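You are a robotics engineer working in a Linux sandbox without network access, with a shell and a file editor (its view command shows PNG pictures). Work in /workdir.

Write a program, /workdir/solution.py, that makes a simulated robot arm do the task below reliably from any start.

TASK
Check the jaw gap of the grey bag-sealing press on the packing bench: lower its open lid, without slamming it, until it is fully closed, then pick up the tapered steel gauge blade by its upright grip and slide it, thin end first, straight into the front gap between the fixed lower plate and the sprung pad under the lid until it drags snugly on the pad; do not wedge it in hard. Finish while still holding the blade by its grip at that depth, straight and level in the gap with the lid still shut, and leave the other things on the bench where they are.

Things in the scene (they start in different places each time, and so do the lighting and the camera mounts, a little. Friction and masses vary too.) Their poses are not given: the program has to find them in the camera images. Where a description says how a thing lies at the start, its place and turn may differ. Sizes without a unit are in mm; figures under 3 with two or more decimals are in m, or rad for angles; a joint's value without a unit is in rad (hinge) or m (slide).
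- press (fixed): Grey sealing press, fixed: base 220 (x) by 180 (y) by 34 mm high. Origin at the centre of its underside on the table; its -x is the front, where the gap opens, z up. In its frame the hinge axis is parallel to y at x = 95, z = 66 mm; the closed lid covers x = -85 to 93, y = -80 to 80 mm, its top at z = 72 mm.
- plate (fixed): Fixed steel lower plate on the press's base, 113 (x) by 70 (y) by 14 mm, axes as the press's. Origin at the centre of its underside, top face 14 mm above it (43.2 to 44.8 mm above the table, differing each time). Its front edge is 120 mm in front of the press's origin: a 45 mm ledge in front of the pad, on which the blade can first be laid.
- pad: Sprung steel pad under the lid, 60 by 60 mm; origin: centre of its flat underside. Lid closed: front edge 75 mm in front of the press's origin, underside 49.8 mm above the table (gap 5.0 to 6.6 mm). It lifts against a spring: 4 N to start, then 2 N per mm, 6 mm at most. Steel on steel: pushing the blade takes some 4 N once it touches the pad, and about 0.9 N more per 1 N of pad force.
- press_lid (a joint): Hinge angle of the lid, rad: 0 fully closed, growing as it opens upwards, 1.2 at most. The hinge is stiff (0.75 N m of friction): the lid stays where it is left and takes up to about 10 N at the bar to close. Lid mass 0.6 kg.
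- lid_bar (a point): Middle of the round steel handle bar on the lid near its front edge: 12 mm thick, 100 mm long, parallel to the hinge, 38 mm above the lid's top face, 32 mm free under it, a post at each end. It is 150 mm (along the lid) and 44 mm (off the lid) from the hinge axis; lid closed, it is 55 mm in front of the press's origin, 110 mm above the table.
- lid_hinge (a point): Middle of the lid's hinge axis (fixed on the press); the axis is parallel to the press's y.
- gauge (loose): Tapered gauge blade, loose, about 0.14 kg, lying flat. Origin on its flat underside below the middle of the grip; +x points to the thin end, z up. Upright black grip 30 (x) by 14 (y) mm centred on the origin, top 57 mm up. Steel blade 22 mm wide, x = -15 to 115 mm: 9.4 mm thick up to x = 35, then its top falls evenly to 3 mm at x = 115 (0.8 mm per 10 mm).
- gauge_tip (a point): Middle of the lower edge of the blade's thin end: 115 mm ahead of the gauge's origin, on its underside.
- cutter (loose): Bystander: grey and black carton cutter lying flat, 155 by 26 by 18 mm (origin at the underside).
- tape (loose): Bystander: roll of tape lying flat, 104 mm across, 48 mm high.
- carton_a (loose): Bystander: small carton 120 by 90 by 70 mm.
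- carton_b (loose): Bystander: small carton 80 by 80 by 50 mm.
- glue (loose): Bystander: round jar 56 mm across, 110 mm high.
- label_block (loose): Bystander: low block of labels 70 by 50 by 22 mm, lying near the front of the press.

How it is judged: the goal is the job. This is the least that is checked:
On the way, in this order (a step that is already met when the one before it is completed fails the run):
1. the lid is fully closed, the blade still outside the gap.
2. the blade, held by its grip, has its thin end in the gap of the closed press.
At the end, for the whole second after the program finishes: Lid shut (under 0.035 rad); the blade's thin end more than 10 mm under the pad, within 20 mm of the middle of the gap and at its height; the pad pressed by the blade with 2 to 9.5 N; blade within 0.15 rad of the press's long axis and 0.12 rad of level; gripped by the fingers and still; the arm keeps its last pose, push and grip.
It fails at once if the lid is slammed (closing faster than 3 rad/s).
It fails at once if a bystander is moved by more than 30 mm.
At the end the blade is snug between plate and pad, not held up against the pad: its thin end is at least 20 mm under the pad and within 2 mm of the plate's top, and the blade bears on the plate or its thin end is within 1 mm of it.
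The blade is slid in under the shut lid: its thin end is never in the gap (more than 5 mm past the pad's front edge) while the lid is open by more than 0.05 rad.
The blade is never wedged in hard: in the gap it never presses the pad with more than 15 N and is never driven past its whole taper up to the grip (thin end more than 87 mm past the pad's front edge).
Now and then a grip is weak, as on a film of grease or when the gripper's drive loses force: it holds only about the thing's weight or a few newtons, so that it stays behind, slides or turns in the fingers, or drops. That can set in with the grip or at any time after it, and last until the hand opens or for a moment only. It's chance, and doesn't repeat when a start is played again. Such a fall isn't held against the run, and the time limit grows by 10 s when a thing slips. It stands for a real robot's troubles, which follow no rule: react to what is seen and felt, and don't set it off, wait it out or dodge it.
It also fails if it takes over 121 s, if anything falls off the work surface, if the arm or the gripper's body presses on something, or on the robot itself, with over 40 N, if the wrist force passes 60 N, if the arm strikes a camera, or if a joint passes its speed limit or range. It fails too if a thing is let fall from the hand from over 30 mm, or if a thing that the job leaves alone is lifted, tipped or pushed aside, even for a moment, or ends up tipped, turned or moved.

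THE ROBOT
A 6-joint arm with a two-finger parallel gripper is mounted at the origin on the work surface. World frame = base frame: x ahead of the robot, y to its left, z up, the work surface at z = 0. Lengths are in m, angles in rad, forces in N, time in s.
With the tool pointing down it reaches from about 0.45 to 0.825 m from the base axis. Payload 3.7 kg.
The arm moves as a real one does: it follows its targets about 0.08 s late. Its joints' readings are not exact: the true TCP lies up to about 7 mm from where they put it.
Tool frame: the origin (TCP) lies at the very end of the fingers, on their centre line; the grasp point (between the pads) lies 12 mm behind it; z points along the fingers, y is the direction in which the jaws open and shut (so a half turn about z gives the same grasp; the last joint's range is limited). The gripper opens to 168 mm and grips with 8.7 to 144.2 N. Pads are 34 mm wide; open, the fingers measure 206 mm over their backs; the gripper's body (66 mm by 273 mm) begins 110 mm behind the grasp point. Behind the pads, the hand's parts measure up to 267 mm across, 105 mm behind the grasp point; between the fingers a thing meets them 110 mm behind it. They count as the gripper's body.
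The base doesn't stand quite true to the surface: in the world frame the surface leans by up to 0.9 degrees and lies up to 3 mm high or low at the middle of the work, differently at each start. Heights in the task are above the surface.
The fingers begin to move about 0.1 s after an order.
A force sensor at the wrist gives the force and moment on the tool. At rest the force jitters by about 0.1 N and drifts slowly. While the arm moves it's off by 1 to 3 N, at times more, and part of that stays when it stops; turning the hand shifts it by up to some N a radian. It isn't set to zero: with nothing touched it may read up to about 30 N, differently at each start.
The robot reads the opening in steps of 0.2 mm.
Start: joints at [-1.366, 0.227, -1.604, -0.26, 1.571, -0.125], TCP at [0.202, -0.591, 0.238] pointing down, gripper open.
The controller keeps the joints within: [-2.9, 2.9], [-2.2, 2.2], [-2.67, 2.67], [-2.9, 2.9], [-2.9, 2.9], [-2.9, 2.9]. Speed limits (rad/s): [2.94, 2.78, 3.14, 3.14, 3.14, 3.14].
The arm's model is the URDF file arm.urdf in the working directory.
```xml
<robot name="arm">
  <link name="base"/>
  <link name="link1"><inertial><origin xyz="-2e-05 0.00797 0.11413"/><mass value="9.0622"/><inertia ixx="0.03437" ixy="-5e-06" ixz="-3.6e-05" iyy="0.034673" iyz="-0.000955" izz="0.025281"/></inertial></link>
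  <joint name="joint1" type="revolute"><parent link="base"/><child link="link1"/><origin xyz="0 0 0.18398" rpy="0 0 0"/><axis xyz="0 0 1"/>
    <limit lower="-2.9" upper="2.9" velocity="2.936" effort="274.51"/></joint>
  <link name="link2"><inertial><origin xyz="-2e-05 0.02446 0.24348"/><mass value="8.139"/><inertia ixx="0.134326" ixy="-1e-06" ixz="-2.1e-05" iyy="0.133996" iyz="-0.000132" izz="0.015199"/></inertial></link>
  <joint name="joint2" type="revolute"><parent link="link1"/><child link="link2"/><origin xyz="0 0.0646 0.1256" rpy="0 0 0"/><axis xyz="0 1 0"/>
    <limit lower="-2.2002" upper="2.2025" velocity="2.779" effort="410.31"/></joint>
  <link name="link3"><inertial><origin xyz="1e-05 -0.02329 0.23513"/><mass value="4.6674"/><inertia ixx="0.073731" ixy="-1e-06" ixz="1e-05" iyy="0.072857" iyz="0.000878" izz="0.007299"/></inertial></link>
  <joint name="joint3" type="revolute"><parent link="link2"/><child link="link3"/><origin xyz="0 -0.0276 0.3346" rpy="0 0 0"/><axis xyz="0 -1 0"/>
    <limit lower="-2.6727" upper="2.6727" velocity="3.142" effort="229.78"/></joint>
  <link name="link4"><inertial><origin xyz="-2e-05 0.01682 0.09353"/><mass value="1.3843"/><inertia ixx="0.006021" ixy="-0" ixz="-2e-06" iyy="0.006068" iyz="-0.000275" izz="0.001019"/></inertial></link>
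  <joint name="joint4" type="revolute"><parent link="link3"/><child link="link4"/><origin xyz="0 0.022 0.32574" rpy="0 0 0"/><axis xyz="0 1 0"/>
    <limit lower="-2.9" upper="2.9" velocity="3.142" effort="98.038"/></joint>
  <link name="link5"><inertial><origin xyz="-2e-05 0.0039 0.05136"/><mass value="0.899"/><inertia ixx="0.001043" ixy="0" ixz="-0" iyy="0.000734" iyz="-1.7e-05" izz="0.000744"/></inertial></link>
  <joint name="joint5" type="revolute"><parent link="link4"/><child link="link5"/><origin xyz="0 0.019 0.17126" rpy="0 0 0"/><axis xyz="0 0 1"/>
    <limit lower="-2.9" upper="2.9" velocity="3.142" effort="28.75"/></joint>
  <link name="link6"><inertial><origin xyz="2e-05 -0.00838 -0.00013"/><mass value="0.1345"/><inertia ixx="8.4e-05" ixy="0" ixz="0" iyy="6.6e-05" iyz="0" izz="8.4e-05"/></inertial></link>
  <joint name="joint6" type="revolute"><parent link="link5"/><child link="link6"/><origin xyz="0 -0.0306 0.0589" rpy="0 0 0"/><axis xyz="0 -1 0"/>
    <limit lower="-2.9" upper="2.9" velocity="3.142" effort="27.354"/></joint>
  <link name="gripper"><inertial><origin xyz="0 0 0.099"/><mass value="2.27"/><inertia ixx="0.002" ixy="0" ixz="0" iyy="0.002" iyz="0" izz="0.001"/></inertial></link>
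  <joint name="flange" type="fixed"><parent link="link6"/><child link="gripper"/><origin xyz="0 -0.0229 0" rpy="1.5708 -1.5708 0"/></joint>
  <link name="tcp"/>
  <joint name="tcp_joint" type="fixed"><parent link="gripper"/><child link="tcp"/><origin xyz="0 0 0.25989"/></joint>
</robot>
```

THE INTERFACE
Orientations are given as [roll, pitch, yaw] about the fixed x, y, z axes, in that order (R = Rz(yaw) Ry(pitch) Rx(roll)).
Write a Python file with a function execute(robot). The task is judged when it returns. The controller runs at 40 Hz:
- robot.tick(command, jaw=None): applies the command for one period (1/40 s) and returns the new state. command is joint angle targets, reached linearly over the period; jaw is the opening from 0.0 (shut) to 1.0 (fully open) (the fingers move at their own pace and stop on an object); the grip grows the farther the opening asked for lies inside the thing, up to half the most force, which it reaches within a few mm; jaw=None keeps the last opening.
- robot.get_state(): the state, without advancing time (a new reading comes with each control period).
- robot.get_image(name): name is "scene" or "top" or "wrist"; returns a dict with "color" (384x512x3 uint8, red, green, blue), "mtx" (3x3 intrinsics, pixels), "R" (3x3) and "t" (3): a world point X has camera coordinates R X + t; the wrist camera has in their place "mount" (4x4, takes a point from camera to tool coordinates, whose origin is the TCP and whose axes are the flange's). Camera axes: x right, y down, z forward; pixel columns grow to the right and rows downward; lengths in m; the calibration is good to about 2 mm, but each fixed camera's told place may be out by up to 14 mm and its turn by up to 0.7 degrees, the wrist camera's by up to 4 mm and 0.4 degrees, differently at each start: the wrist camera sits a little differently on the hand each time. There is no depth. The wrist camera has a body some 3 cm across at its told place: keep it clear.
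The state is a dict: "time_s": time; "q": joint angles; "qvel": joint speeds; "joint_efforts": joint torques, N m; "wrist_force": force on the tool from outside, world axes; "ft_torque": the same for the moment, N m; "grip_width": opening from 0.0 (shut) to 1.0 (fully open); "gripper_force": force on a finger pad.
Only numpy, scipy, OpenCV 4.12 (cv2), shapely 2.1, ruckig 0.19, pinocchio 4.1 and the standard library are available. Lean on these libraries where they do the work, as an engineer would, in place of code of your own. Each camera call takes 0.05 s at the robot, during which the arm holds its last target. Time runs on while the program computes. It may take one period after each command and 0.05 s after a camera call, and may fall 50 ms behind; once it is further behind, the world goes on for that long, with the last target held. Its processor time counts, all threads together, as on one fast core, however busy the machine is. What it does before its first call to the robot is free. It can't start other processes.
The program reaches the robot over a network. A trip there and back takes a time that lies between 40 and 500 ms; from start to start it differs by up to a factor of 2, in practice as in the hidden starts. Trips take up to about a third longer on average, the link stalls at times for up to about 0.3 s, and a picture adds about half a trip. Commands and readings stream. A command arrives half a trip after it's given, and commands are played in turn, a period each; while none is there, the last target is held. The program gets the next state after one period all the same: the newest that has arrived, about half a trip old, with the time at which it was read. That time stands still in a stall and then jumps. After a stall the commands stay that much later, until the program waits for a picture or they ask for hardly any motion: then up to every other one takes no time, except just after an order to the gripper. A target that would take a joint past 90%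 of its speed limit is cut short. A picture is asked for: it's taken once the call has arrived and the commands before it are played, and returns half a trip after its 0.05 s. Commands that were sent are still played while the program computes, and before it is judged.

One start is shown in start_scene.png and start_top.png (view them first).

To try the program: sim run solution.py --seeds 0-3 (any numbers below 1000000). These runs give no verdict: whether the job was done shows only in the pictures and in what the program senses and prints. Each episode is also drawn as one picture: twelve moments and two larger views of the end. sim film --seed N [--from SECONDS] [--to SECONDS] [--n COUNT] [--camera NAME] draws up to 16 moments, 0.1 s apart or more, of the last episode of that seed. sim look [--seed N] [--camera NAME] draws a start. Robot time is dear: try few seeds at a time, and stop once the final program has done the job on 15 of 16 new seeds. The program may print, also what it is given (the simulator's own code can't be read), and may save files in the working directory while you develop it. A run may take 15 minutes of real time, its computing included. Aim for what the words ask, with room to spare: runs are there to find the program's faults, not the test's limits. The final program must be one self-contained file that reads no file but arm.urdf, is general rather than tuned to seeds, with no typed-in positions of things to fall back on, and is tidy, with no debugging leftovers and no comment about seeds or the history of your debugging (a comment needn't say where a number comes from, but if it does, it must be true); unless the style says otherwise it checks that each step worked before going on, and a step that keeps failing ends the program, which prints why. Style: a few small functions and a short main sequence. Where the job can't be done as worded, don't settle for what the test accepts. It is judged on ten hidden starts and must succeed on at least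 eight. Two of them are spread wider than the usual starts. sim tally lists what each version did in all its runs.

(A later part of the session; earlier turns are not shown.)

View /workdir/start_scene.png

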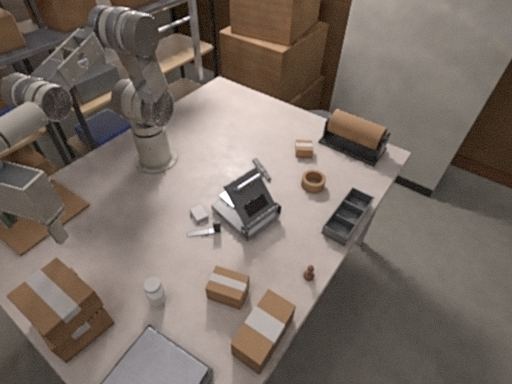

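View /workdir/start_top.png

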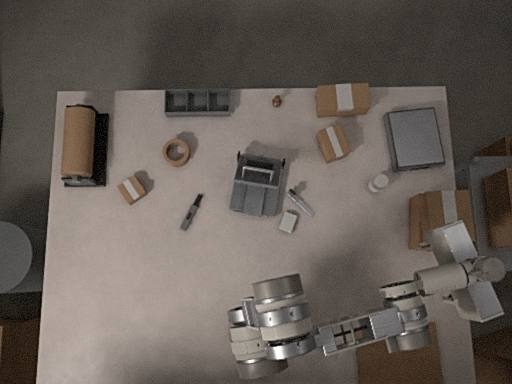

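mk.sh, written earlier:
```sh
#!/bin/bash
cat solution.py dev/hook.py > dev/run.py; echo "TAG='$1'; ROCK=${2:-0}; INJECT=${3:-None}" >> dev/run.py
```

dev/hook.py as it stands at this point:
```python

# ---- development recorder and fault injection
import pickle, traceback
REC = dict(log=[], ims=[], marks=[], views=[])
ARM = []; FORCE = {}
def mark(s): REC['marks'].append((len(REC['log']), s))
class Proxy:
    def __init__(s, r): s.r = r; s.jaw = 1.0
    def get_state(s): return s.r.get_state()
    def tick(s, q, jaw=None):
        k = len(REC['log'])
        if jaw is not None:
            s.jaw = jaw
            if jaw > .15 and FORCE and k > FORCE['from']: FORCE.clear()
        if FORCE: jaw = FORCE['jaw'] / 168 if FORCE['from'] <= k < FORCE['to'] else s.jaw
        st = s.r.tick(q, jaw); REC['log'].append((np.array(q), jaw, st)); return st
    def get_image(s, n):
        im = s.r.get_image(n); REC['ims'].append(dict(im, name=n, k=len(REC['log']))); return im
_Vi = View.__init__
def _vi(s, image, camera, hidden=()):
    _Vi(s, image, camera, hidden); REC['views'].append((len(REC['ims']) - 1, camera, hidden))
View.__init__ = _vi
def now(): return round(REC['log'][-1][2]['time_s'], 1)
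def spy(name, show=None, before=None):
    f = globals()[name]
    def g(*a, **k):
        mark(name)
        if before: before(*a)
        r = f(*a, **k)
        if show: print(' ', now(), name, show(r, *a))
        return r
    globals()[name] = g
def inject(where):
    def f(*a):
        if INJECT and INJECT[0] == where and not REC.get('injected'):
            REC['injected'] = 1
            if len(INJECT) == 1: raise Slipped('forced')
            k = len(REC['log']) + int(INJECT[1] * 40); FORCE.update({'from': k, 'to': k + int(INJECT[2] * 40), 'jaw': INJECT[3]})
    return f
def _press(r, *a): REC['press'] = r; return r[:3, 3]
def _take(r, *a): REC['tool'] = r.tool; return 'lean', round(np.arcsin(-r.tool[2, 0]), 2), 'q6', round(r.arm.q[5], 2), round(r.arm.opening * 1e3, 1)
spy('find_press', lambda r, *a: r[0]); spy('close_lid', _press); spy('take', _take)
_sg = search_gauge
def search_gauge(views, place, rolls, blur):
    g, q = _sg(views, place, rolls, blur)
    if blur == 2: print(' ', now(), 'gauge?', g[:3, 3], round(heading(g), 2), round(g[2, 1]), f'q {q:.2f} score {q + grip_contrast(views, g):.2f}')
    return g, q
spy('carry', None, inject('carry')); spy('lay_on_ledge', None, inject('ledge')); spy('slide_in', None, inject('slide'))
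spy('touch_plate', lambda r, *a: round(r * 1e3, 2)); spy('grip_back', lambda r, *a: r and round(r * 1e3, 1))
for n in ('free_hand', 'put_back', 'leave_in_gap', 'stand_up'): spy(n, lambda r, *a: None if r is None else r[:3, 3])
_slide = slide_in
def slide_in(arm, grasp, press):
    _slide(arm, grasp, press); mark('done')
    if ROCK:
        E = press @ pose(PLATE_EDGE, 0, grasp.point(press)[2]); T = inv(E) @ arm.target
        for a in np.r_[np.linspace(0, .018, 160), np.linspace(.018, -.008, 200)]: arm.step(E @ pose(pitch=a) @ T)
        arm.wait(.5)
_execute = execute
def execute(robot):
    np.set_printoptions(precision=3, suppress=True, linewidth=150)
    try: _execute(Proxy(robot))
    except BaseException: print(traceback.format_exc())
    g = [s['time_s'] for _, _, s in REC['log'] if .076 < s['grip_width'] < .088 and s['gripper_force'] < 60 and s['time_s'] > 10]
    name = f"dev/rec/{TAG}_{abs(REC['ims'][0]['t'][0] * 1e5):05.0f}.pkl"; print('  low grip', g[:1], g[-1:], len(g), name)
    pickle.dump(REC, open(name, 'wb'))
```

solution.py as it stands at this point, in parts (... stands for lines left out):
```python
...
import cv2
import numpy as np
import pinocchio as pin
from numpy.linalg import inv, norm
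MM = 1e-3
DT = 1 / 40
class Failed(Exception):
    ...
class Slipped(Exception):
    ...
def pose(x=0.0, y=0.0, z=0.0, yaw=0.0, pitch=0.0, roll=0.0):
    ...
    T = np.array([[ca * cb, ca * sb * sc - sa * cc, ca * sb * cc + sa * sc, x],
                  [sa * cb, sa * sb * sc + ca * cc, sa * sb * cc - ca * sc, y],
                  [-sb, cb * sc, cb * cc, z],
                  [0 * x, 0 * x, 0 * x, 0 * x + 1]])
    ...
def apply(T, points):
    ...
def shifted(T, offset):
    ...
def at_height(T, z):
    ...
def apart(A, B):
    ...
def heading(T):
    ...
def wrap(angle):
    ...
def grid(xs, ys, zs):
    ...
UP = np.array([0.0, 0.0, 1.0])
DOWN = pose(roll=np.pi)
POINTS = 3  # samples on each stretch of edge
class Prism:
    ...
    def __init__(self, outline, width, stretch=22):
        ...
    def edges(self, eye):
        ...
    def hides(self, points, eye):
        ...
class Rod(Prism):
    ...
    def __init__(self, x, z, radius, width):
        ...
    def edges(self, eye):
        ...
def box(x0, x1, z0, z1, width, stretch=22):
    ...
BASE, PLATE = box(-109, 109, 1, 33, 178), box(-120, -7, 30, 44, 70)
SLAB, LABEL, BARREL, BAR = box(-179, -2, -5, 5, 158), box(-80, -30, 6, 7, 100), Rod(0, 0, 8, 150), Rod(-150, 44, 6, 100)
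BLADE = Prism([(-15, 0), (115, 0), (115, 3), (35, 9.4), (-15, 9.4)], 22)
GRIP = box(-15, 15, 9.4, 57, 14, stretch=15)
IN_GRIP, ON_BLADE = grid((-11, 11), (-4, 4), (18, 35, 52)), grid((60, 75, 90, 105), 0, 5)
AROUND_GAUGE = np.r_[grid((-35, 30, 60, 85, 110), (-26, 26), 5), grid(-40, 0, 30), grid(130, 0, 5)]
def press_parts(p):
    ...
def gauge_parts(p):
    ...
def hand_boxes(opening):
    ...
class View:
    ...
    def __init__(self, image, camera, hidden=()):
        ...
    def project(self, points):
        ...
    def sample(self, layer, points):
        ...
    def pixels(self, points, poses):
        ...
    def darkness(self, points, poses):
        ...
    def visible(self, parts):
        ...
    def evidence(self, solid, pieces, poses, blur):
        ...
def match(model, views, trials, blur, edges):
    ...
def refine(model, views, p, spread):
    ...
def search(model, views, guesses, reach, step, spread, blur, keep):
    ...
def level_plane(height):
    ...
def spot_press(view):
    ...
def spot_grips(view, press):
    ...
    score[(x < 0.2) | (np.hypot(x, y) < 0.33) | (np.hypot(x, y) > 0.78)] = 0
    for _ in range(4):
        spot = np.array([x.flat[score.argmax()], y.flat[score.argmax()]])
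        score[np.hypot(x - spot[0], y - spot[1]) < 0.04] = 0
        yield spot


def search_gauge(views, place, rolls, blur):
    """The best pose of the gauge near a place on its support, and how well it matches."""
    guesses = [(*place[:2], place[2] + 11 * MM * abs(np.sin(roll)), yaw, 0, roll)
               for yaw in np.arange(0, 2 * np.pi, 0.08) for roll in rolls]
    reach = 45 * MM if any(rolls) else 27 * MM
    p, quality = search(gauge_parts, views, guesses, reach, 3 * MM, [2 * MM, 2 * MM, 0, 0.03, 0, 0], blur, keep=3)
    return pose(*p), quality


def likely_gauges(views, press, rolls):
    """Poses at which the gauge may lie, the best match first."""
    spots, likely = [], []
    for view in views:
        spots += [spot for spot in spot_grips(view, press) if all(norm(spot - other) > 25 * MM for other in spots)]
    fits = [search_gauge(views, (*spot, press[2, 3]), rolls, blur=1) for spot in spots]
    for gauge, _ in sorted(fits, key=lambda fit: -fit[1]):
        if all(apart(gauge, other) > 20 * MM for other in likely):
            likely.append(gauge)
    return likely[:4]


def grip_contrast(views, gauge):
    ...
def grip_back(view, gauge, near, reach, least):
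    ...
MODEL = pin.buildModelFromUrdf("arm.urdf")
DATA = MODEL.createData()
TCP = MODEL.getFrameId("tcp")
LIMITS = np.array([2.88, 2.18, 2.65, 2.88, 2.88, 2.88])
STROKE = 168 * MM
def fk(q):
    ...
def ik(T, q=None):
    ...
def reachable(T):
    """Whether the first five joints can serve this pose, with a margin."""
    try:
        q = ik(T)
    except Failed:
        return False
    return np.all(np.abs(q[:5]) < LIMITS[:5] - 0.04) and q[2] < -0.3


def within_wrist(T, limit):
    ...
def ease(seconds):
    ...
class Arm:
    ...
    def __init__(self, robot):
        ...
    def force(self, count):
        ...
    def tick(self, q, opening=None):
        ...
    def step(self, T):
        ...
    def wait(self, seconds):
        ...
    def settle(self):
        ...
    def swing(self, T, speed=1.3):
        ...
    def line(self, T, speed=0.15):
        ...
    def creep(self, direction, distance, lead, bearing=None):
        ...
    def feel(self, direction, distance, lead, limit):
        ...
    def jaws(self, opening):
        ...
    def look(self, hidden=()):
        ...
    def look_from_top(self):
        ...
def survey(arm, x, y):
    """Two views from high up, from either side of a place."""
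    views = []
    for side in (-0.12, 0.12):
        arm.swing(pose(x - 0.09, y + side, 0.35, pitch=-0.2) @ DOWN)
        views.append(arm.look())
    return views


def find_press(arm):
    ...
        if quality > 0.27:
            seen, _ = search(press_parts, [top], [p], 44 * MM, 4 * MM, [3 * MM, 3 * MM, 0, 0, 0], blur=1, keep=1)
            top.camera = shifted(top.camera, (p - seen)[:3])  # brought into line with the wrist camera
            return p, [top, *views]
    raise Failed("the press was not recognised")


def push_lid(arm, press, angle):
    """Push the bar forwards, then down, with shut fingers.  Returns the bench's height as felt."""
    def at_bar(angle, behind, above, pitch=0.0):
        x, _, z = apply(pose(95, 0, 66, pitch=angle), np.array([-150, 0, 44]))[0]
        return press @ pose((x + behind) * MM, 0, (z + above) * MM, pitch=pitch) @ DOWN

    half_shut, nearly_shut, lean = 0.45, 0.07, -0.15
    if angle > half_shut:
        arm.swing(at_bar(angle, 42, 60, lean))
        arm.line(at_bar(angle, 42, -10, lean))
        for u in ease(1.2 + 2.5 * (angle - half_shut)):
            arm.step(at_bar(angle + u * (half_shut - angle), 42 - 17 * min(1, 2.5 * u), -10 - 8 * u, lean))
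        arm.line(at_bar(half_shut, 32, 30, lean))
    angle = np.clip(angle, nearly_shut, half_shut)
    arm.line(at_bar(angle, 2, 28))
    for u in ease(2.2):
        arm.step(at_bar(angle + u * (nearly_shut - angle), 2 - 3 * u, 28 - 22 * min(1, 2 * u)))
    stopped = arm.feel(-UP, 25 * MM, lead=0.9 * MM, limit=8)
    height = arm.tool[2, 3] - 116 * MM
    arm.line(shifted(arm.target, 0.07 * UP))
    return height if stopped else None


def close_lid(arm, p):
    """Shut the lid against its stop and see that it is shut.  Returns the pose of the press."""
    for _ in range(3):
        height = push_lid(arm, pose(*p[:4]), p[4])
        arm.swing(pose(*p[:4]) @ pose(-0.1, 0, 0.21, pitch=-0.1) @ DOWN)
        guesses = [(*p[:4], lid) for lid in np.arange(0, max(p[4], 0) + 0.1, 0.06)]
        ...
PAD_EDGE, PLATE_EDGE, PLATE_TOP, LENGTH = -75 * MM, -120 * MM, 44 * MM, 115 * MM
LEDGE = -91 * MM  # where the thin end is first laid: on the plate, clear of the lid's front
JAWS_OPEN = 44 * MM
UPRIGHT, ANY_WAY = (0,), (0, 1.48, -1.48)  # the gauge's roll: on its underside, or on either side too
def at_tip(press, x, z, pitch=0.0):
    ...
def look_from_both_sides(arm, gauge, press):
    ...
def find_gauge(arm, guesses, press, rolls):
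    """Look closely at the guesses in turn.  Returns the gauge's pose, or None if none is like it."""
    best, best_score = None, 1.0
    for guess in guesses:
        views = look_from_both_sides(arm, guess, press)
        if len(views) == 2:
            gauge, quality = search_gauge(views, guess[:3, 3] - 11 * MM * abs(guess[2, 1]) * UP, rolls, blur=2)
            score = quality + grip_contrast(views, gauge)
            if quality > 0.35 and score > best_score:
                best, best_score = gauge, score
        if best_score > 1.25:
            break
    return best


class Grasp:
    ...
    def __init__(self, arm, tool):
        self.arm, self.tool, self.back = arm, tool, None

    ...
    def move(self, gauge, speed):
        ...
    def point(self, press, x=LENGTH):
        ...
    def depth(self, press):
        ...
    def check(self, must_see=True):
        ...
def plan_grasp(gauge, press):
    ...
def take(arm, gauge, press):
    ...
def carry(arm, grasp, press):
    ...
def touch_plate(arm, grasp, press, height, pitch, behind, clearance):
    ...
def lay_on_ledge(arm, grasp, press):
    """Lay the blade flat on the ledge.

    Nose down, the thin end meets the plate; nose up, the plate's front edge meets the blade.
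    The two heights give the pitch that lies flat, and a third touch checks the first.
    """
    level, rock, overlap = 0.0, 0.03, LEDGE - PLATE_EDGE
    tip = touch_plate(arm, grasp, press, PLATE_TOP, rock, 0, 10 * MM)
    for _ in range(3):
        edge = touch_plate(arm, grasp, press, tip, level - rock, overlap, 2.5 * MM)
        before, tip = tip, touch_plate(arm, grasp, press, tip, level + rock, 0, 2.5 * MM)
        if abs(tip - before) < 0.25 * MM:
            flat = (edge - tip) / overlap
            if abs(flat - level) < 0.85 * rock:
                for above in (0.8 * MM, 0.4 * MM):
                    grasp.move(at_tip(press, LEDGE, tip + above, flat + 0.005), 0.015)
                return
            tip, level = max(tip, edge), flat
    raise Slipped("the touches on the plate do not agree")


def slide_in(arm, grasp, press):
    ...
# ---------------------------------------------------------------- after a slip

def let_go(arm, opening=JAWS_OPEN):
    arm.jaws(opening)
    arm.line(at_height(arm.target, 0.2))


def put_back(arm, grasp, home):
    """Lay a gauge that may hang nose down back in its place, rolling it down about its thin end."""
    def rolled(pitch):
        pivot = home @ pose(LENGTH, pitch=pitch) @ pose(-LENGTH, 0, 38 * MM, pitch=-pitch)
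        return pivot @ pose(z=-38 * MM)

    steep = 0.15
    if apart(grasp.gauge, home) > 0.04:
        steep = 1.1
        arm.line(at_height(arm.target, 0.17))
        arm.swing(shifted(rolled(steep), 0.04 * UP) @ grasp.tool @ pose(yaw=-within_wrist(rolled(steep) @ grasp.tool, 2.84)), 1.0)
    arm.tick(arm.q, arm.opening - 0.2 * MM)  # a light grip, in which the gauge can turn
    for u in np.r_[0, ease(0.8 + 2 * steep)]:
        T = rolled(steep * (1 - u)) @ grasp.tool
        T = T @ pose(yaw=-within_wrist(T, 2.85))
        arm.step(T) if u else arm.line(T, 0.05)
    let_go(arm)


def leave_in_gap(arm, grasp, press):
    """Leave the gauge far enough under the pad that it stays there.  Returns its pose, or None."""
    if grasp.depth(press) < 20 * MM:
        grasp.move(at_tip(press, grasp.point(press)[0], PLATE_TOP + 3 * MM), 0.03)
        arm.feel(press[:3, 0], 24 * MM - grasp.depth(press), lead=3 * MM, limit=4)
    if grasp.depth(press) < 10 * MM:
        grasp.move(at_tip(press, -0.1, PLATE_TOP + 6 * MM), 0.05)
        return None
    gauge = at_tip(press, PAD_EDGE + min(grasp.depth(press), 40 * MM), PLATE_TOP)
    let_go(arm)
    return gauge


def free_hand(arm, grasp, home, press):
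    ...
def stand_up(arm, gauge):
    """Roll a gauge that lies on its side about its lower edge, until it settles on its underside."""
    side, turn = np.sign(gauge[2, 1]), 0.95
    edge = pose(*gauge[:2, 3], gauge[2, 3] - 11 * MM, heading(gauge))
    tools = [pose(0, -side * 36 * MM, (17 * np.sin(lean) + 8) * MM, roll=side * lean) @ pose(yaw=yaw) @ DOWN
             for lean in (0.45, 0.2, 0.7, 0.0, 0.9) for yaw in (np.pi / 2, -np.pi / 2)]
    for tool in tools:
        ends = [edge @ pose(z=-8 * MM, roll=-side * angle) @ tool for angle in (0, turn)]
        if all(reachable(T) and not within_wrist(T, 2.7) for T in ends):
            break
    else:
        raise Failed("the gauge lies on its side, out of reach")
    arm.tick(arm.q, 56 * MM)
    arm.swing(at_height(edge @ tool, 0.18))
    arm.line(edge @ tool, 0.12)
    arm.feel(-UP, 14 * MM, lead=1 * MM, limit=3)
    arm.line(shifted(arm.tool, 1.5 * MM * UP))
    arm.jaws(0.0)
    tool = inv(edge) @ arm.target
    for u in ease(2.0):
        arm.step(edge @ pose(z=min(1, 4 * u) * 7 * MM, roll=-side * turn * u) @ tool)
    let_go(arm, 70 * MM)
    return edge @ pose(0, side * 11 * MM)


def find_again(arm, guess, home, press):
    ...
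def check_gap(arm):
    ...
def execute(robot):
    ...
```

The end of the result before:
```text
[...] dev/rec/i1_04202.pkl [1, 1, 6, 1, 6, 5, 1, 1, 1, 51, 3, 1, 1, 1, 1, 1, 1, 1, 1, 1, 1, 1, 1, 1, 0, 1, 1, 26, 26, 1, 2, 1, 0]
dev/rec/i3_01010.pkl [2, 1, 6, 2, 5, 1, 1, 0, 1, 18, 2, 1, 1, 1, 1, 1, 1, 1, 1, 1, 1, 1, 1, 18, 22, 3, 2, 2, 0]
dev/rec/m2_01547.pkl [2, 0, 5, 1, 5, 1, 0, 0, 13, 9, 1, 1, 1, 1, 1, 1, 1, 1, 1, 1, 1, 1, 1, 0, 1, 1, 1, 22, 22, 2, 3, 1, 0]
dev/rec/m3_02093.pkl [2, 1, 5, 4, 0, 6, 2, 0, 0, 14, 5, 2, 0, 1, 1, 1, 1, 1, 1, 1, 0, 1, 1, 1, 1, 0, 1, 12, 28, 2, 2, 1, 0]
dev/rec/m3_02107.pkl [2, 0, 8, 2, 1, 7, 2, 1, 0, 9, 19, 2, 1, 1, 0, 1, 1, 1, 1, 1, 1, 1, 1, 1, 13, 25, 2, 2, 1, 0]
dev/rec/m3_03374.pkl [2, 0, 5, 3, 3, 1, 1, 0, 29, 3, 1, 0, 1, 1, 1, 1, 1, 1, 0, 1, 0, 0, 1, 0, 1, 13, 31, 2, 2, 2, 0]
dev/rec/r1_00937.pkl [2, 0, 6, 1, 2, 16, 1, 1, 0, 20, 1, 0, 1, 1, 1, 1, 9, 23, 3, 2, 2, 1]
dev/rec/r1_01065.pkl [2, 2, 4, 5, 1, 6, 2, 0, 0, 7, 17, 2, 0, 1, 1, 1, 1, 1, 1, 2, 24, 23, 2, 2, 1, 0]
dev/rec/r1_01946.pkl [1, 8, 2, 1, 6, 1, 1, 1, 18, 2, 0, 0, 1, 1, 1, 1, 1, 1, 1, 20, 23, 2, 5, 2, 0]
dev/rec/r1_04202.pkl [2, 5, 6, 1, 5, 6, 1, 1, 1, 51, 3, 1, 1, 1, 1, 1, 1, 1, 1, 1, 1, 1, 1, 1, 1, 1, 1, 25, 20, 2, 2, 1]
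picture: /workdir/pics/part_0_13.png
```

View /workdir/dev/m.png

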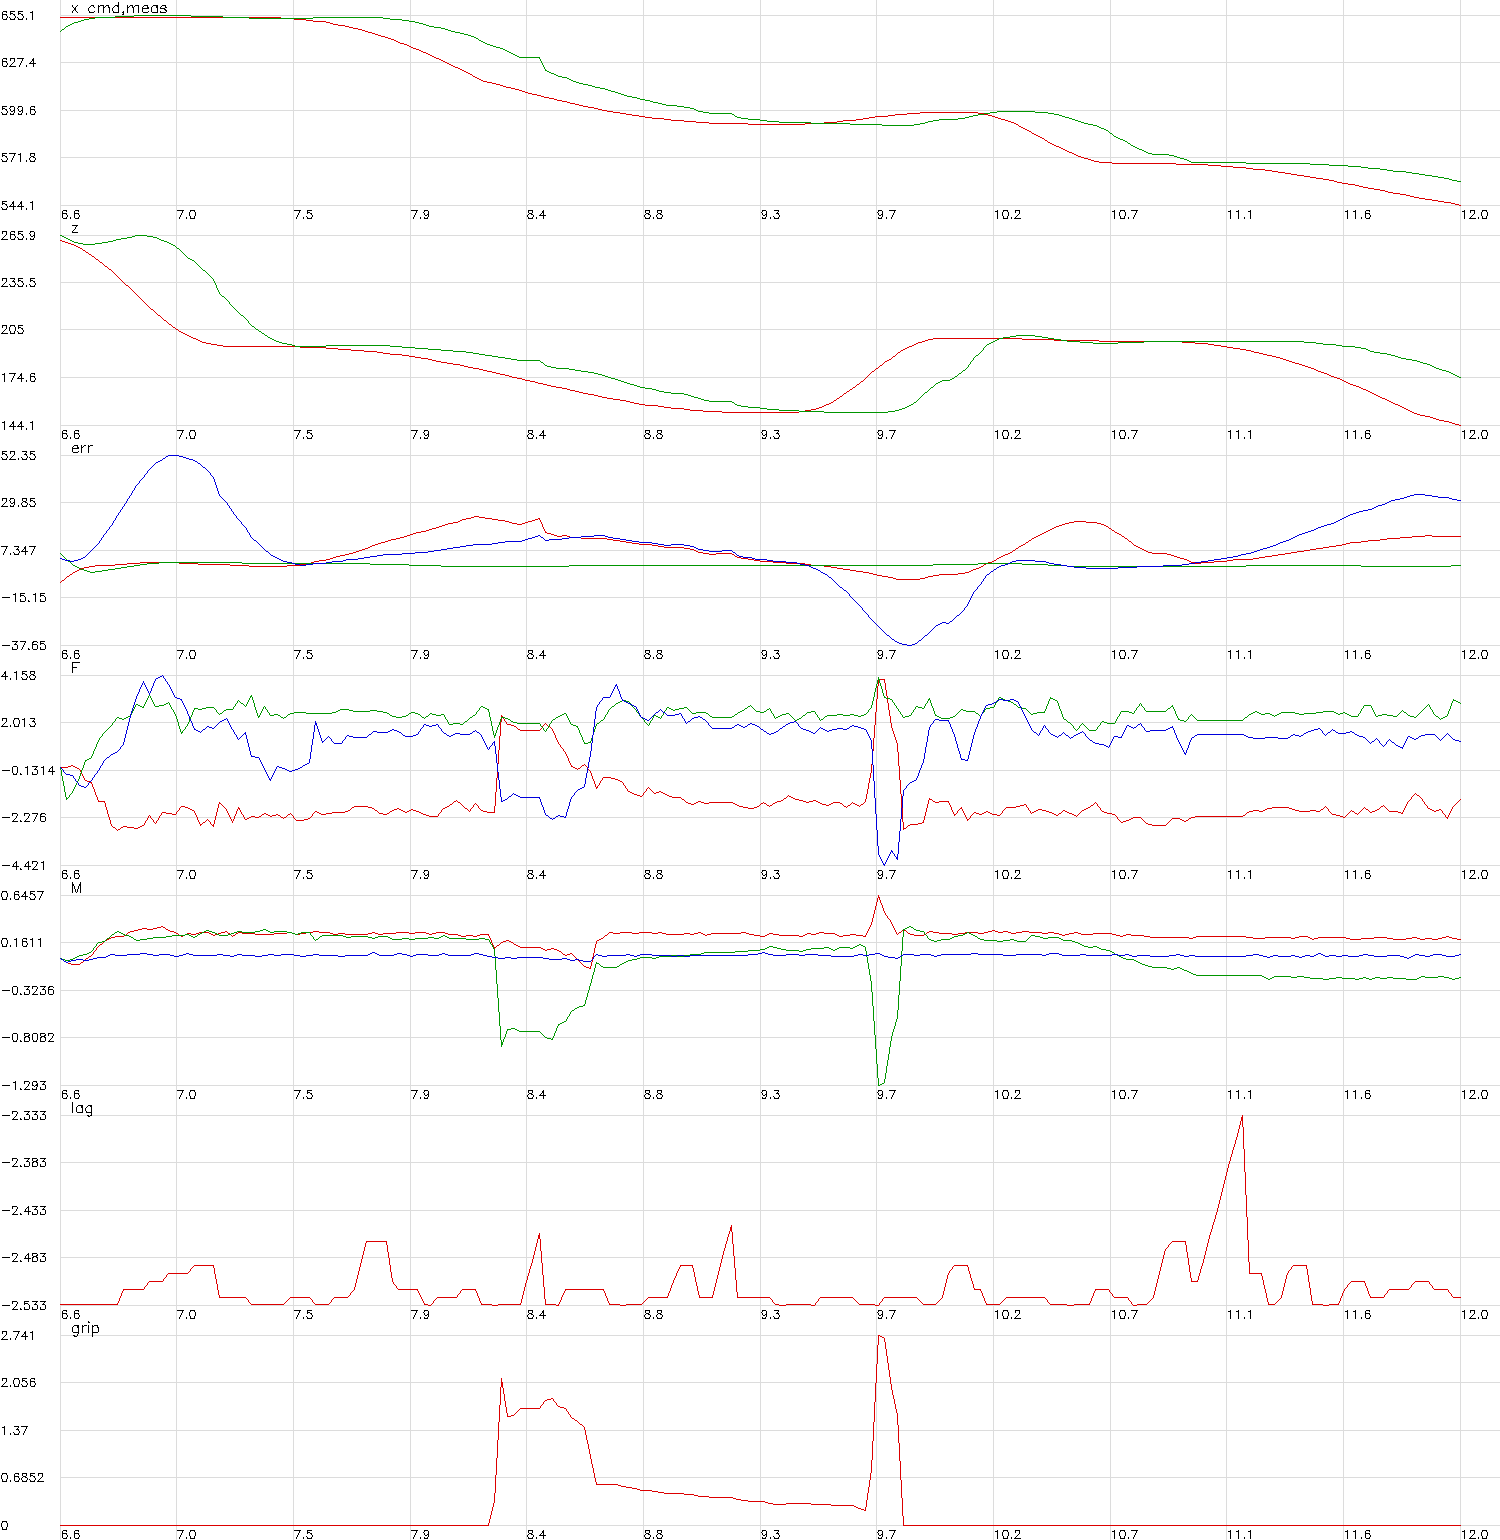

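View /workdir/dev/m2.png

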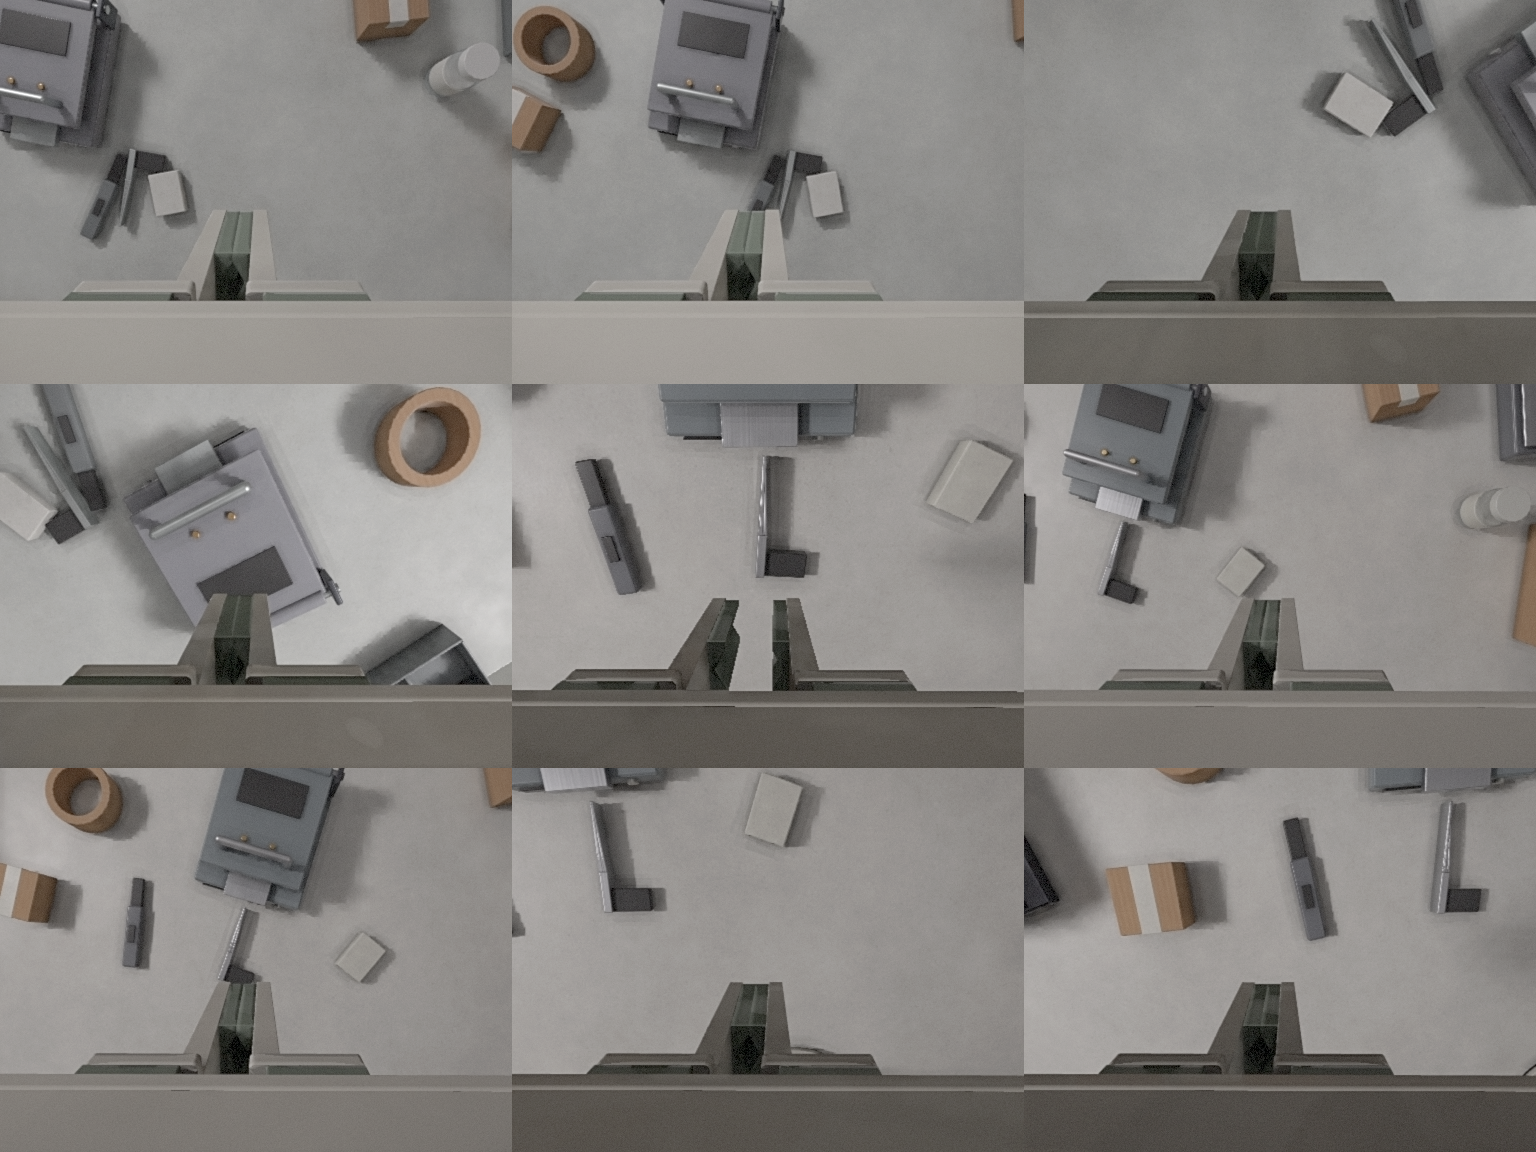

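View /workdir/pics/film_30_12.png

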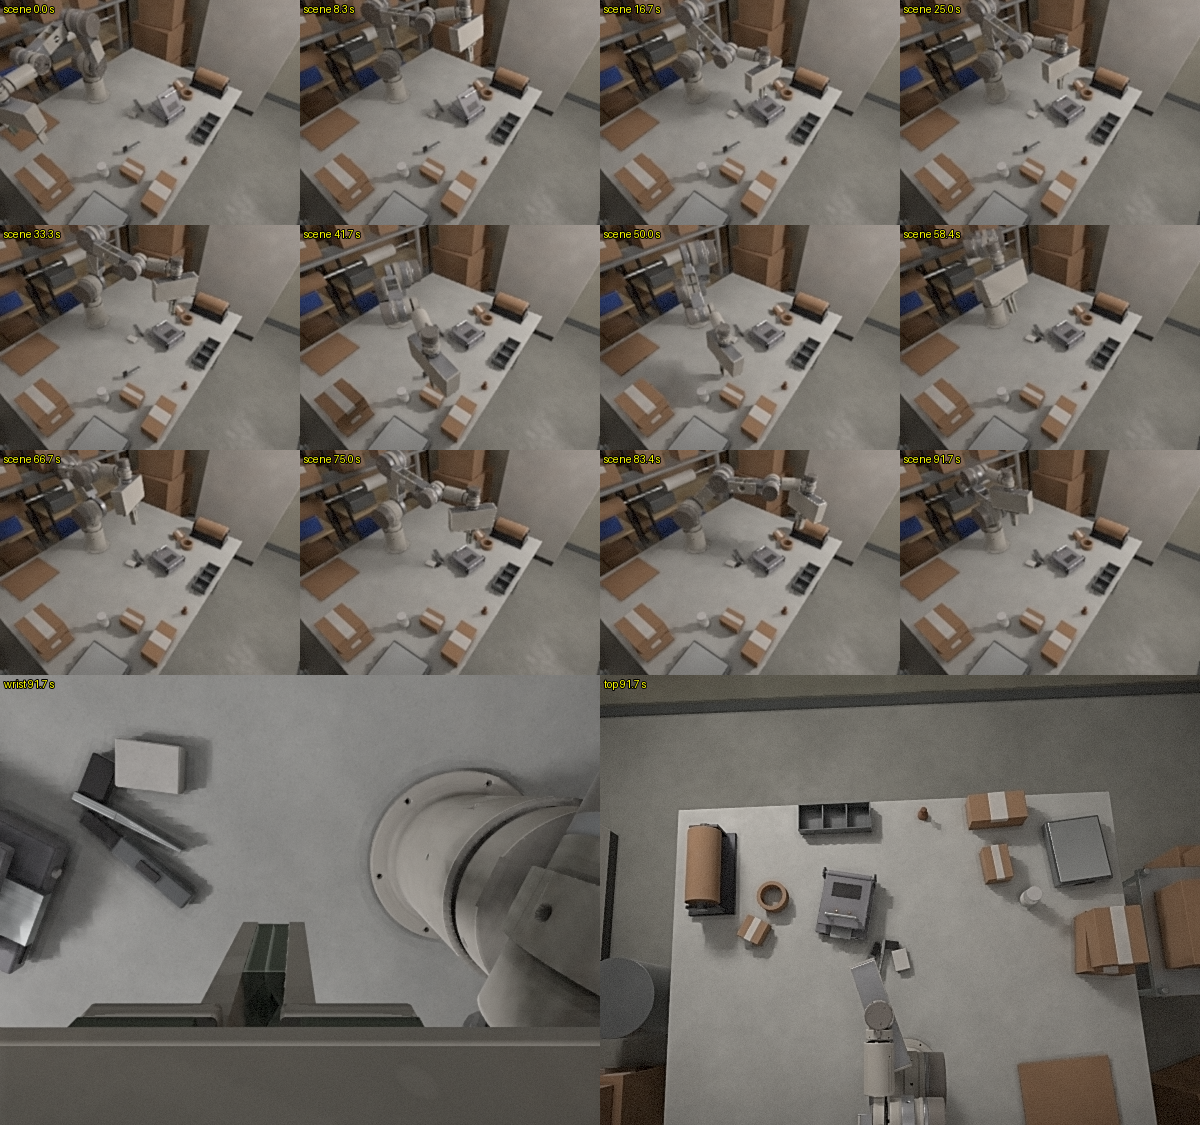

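```bash
cd /workdir; python3 - <<'E'
s=open('solution.py').read()
a=s.index("def push_lid");b=s.index("    stopped = arm.feel(")
s=s[:a]+'''def push_lid(arm, press, angle):
    """Push the bar forwards, then down, with shut fingers.  Returns the bench's height as felt.

    Each stroke follows the bar's arc from a little short of the bar.  The fingers also drift
    across the bar, in the direction in which friction helps to close the lid instead of jamming it.
    """
    def at_bar(angle, behind, above, lean):
        bar = press @ pose(95 * MM, 0, 66 * MM, pitch=angle) @ pose(-150 * MM, 0, 44 * MM, pitch=lean - angle)
        return bar @ pose(behind * MM, 0, above * MM) @ DOWN

    half_shut, nearly_shut = 0.4, 0.07
    if angle > half_shut:
        start = angle + 0.13
        arm.swing(at_bar(start, 23, 60, -0.2))
        arm.line(at_bar(start, 23, -8, -0.2))
        for u in ease(0.6 + 3 * (start - half_shut)):
            arm.step(at_bar(start + u * (half_shut - start), 23, -8 - 14 * u, -0.2))
        arm.line(at_bar(half_shut, 34, -22, -0.2))
        arm.line(at_bar(half_shut, 40, 32, -0.2))
    start = np.clip(angle, nearly_shut, half_shut) + 0.17
    arm.line(at_bar(start, 5, 6, 0.4 * start), 0.3)
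    for u in ease(2.4):
        arm.step(at_bar(start + u * (nearly_shut - start), 5 - 8 * u, 6, 0.4 * start * (1 - u)))
'''+s[b:]
s=s.replace('''    """Whether the first five joints can serve this pose, with a margin."""''','''    """Whether the first five joints can serve this pose, with a margin, clear of the robot's base."""''')
s=s.replace("and q[2] < -0.3","and q[2] < -0.3 and norm(T[:2, 3]) > 0.3")
s=s.replace("pose(x - 0.09, y + side,","pose(max(x - 0.09, 0.37), y + side,")
a=s.index("def search_gauge");b=s.index("def likely_gauges")
s=s[:a]+'''def search_gauge(views, place, rolls, blur):
    """The best pose of the gauge with its grip near a place on its support, and how well it matches."""
    guesses = []
    for roll in rolls:
        for yaw in np.arange(0, 2 * np.pi, 0.08):
            origin = pose(*place, yaw) @ (0, 33 * MM * np.sin(roll), 11 * MM * abs(np.sin(roll)), 1)
            guesses.append((*origin[:3], yaw, 0, roll))
    p, quality = search(gauge_parts, views, guesses, 24 * MM, 3 * MM, [2 * MM, 2 * MM, 0, 0.03, 0, 0], blur, keep=3)
    return pose(*p), quality


def grip_place(gauge):
    """The point of the gauge's support that lies under the middle of its grip."""
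    return np.r_[gauge[:2] @ (0, 0, 33 * MM, 1), gauge[2, 3] - 11 * MM * abs(gauge[2, 1])]


'''+s[b:]
s=s.replace("guess[:3, 3] - 11 * MM * abs(guess[2, 1]) * UP","grip_place(guess)")
s=s.replace("""        self.arm, self.tool, self.back = arm, tool, None
""","""        self.arm, self.tool = arm, tool
        self.back = None  # where the back of the grip was last seen
        self.plate = PLATE_TOP + 3 * MM  # height at which the thin end meets the plate, until felt
""")
s=s.replace("    tip = touch_plate(arm, grasp, press, PLATE_TOP,","    tip = grasp.plate = touch_plate(arm, grasp, press, PLATE_TOP,")
s=s.replace("grasp.point(press)[0], PLATE_TOP + 3 * MM), 0.03)","grasp.point(press)[0], grasp.plate + 0.3 * MM, 0.02), 0.03)")
s=s.replace("edge = pose(*gauge[:2, 3], gauge[2, 3] - 11 * MM, heading(gauge))","edge = pose(*gauge[:2, 3], grip_place(gauge)[2], heading(gauge))")
a=s.index("def put_back");b=s.index("def leave_in_gap")
s=s[:a]+'''def put_back(arm, grasp, home):
    """Lay a gauge that may hang nose down back in its place, rolling it down about its thin end."""
    def rolled(pitch):
        pivot = home @ pose(LENGTH, pitch=pitch) @ pose(-LENGTH, 0, 38 * MM, pitch=-pitch)
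        T = pivot @ pose(z=-38 * MM) @ grasp.tool
        return T @ pose(yaw=-within_wrist(T, 2.85))

    steep = 0.15
    if apart(grasp.gauge, home) > 0.04:
        steep = 1.1
        arm.line(at_height(arm.target, 0.17))
        arm.swing(at_height(rolled(steep), 0.17), 1.0)
    arm.tick(arm.q, arm.opening - 0.2 * MM)  # a light grip, in which the gauge can turn
    arm.line(rolled(steep), 0.08)
    for u in ease(0.8 + 2 * steep):
        arm.step(rolled(steep * (1 - u)))
    let_go(arm)


'''+s[b:]
open('solution.py','w').write(s)
s=open('dev/hook.py').read()
s=s.replace("    g = [s['time_s']","""    F = np.array([s['wrist_force'] for _, _, s in REC['log']]); F = norm(F - F[0], axis=1); M = REC['marks'] + [(len(F), '')]
    print('  F', [(n, int(F[a:b].max())) for (a, n), (b, _) in zip(M, M[1:]) if b > a and F[a:b].max() > 9])
    g = [s['time_s']""").replace("_execute = execute","""_feel = Arm.feel
def feel(*a, **k): mark('feel'); return _feel(*a, **k)
Arm.feel = feel
_execute = execute""").replace("print(traceback.format_exc())","print(traceback.format_exc()[-700:])")
open('dev/hook.py','w').write(s)
E
dev/mk.sh i2 0 "('slide',5.5,100,14.3)"; sim run dev/run.py --seeds 13; dev/mk.sh i1 0 "('carry',2.6,.3,24)"; sim run dev/run.py --seeds 16;  dev/mk.sh i3 0 "('slide',)"; sim run dev/run.py --seeds 17
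```

```text
seed 13: ran (105.57 s, 4.17 s of it while the program computed)
  peaks (forces smoothed over 0.04 s; joint_speed as a share of its limit): {'wrist_N': 28.18, 'joint_speed': 0.62}
  printed:
      7.1 find_press [ 0.604  0.069 -0.    -0.144  0.817]
      25.5 close_lid [ 0.602  0.068 -0.004]
      33.9 gauge? [ 0.392 -0.303 -0.004] 1.18 0 q 0.60 score 1.50
      38.6 take ('lean', np.float64(0.1), 'q6', np.float64(-1.95), 13.9)
      39.0 grip_back -16.9
      40.7 grip_back -16.8
      45.1 grip_back -16.9
      51.2 touch_plate 42.89
      54.0 touch_plate 43.43
      57.2 touch_plate 42.97
    70 s: no drag of the pad was felt; taking it again
      71.8 leave_in_gap [0.454 0.09  0.04 ]
      71.8 free_hand [0.454 0.09  0.04 ]
      76.5 gauge? [0.438 0.088 0.04 ] -0.16 0 q 0.58 score 1.48
      80.4 take ('lean', np.float64(0.1), 'q6', np.float64(0.17), 13.6)
      80.8 grip_back -16.8
      87.6 touch_plate 43.34
      90.5 touch_plate 43.64
      94.2 touch_plate 43.34
      104.0 grip_back -16.8
    snug: the thin end is 42 mm under the pad, drag 2.6 N
      F [('feel', 28)]
      low grip [64.0417] [70.225] 250 dev/rec/i2_02460.pkl
seed 13 drawn, picture: /workdir/pics/film_33_13.png
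1 run
seed 16: ran (77.37 s, 9.77 s of it while the program computed)
  peaks (forces smoothed over 0.04 s; joint_speed as a share of its limit): {'wrist_N': 21.77, 'joint_speed': 0.64}
  printed:
      7.3 find_press [ 0.603  0.027  0.002 -0.092  0.516]
      23.9 close_lid [ 0.602  0.026 -0.002]
      30.9 gauge? [ 0.395 -0.206 -0.002] 1.31 0 q 0.55 score 1.42
      35.1 take ('lean', np.float64(0.1), 'q6', np.float64(-1.91), 13.6)
      35.4 grip_back -15.4
      36.8 grip_back -15.5
    41 s: the fingers are not flat on the grip; taking it again
      41.7 free_hand None
      56.0 gauge? [ 0.436 -0.194  0.009] 1.45 1 q 0.53 score 0.95
      62.5 gauge? [ 0.632  0.356 -0.002] -2.49 0 q 0.23 score 0.57
      69.4 gauge? [ 0.509  0.287 -0.002] -2.86 0 q 0.29 score 0.10
      75.5 gauge? [ 0.428  0.266 -0.002] 0.23 0 q 0.32 score 0.06
    stopped: the gauge was not found
      F [('find_press', 12), ('feel', 21)]
      low grip [39.15] [39.15] 1 dev/rec/i1_02391.pkl
seed 16 drawn, picture: /workdir/pics/film_34_16.png
1 run
seed 17: ran (95.79 s, 3.66 s of it while the program computed)
  peaks (forces smoothed over 0.04 s; joint_speed as a share of its limit): {'wrist_N': 22.14, 'joint_speed': 0.6}
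  printed:
      5.9 find_press [ 0.619 -0.032  0.    -0.083  0.78 ]
      23.9 close_lid [ 0.62  -0.032 -0.003]
      31.5 gauge? [ 0.457 -0.305 -0.003] -2.61 0 q 0.57 score 1.47
      36.1 take ('lean', np.float64(0.1), 'q6', np.float64(1.84), 13.9)
      36.5 grip_back -14.3
      37.9 grip_back -14.3
      42.2 grip_back -14.7
      46.7 touch_plate 46.52
      49.9 touch_plate 46.66
      53.1 touch_plate 46.53
    54 s: forced; taking it again
      62.9 leave_in_gap [ 0.454 -0.018  0.041]
      62.9 free_hand [ 0.454 -0.018  0.041]
      67.4 gauge? [ 0.453 -0.014  0.041] -0.09 0 q 0.58 score 1.37
      71.0 take ('lean', np.float64(0.1), 'q6', np.float64(-0.1), 13.9)
      71.5 grip_back -14.7
      78.3 touch_plate 42.07
      81.0 touch_plate 42.7
      84.3 touch_plate 42.11
      94.3 grip_back -14.7
    snug: the thin end is 45 mm under the pad, drag 2.0 N
      F [('feel', 22)]
      low grip [61.3583] [70.8417] 2 dev/rec/i3_02584.pkl
seed 17 drawn, picture: /workdir/pics/film_35_17.png
1 run
```

```bash
cd /workdir; OMP_NUM_THREADS=1 python3 -c "
exec(open('dev/an.py').read())
L=[]
for n,pl in (('i1_02391',(.465,-.197,-.002)),('i1_04202',(.415,.04,-.005)),('i1_00164',(.36,.088,-.007))):
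  R=load(f'dev/rec/{n}.pkl');V=views(R);ids=[i for i,c,h in R['views'] if len(h)==5]
  ids={'i1_02391':ids[2:4],'i1_04202':ids[4:6],'i1_00164':ids[4:6]}[n];vs=[V[i] for i in ids]
  for d in (0,.015):
    g,q=search_gauge(vs,np.add(pl,(d,0,0)),ANY_WAY,2);print(g[:3,3],heading(g),q,grip_contrast(vs,g),[v.darkness(IN_GRIP,g[None]).round(1) for v in vs])
  L+=[draw(R['ims'][i],V[i],[(BLADE,g),(GRIP,g)]) for i in ids]
sheet(L,3)
"
```

View /workdir/dev/m.png

```text
[ 0.4357 -0.1939  0.009 ] 1.4470418069306956 0.5330383313166631 0.40292895 [array([[0.3, 0.7, 0.7, 0.3, 0.7, 0.7, 0.6, 0.7, 0.7, 0.6, 0.7, 0.7]], dtype=float32), array([[1., 1., 1., 1., 1., 1., 1., 1., 1., 1., 1., 1.]], dtype=float32)]
[ 0.4357 -0.1939  0.009 ] 1.4470418069306956 0.5330383313166631 0.40292895 [array([[0.3, 0.7, 0.7, 0.3, 0.7, 0.7, 0.6, 0.7, 0.7, 0.6, 0.7, 0.7]], dtype=float32), array([[1., 1., 1., 1., 1., 1., 1., 1., 1., 1., 1., 1.]], dtype=float32)]
[0.4131 0.0709 0.006 ] 2.9784588177934106 0.48813650084704885 0.18926024 [array([[0.8, 0.9, 1. , 1.1, 0.9, 1.1, 0.9, 0.9, 0.9, 1.2, 1. , 0.8]], dtype=float32), array([[0.3, 1.1, 1.1, 0.4, 1.1, 1.1, 0.3, 1.1, 1. , 0.3, 1.1, 1.1]], dtype=float32)]
[0.4131 0.0709 0.006 ] 2.9784588177934106 0.48813650084704885 0.18926024 [array([[0.8, 0.9, 1. , 1.1, 0.9, 1.1, 0.9, 0.9, 0.9, 1.2, 1. , 0.8]], dtype=float32), array([[0.3, 1.1, 1.1, 0.4, 1.1, 1.1, 0.3, 1.1, 1. , 0.3, 1.1, 1.1]], dtype=float32)]
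[0.3715 0.1178 0.004 ] -0.3536582281959666 0.6535261884912268 0.8999999999999999 [array([[0.9, 1. , 1.1, 1. , 1. , 1.2, 0.9, 0.9, 1. , 1. , 0.9, 1. ]], dtype=float32), array([[1.1, 1.1, 1.2, 1.2, 1.1, 1.2, 1.3, 1.2, 1.3, 1.3, 1.1, 1.2]], dtype=float32)]
[0.3715 0.1178 0.004 ] -0.3536582281959666 0.6535261884912268 0.8999999999999999 [array([[0.9, 1. , 1.1, 1. , 1. , 1.2, 0.9, 0.9, 1. , 1. , 0.9, 1. ]], dtype=float32), array([[1.1, 1.1, 1.2, 1.2, 1.1, 1.2, 1.3, 1.2, 1.3, 1.3, 1.1, 1.2]], dtype=float32)]
```

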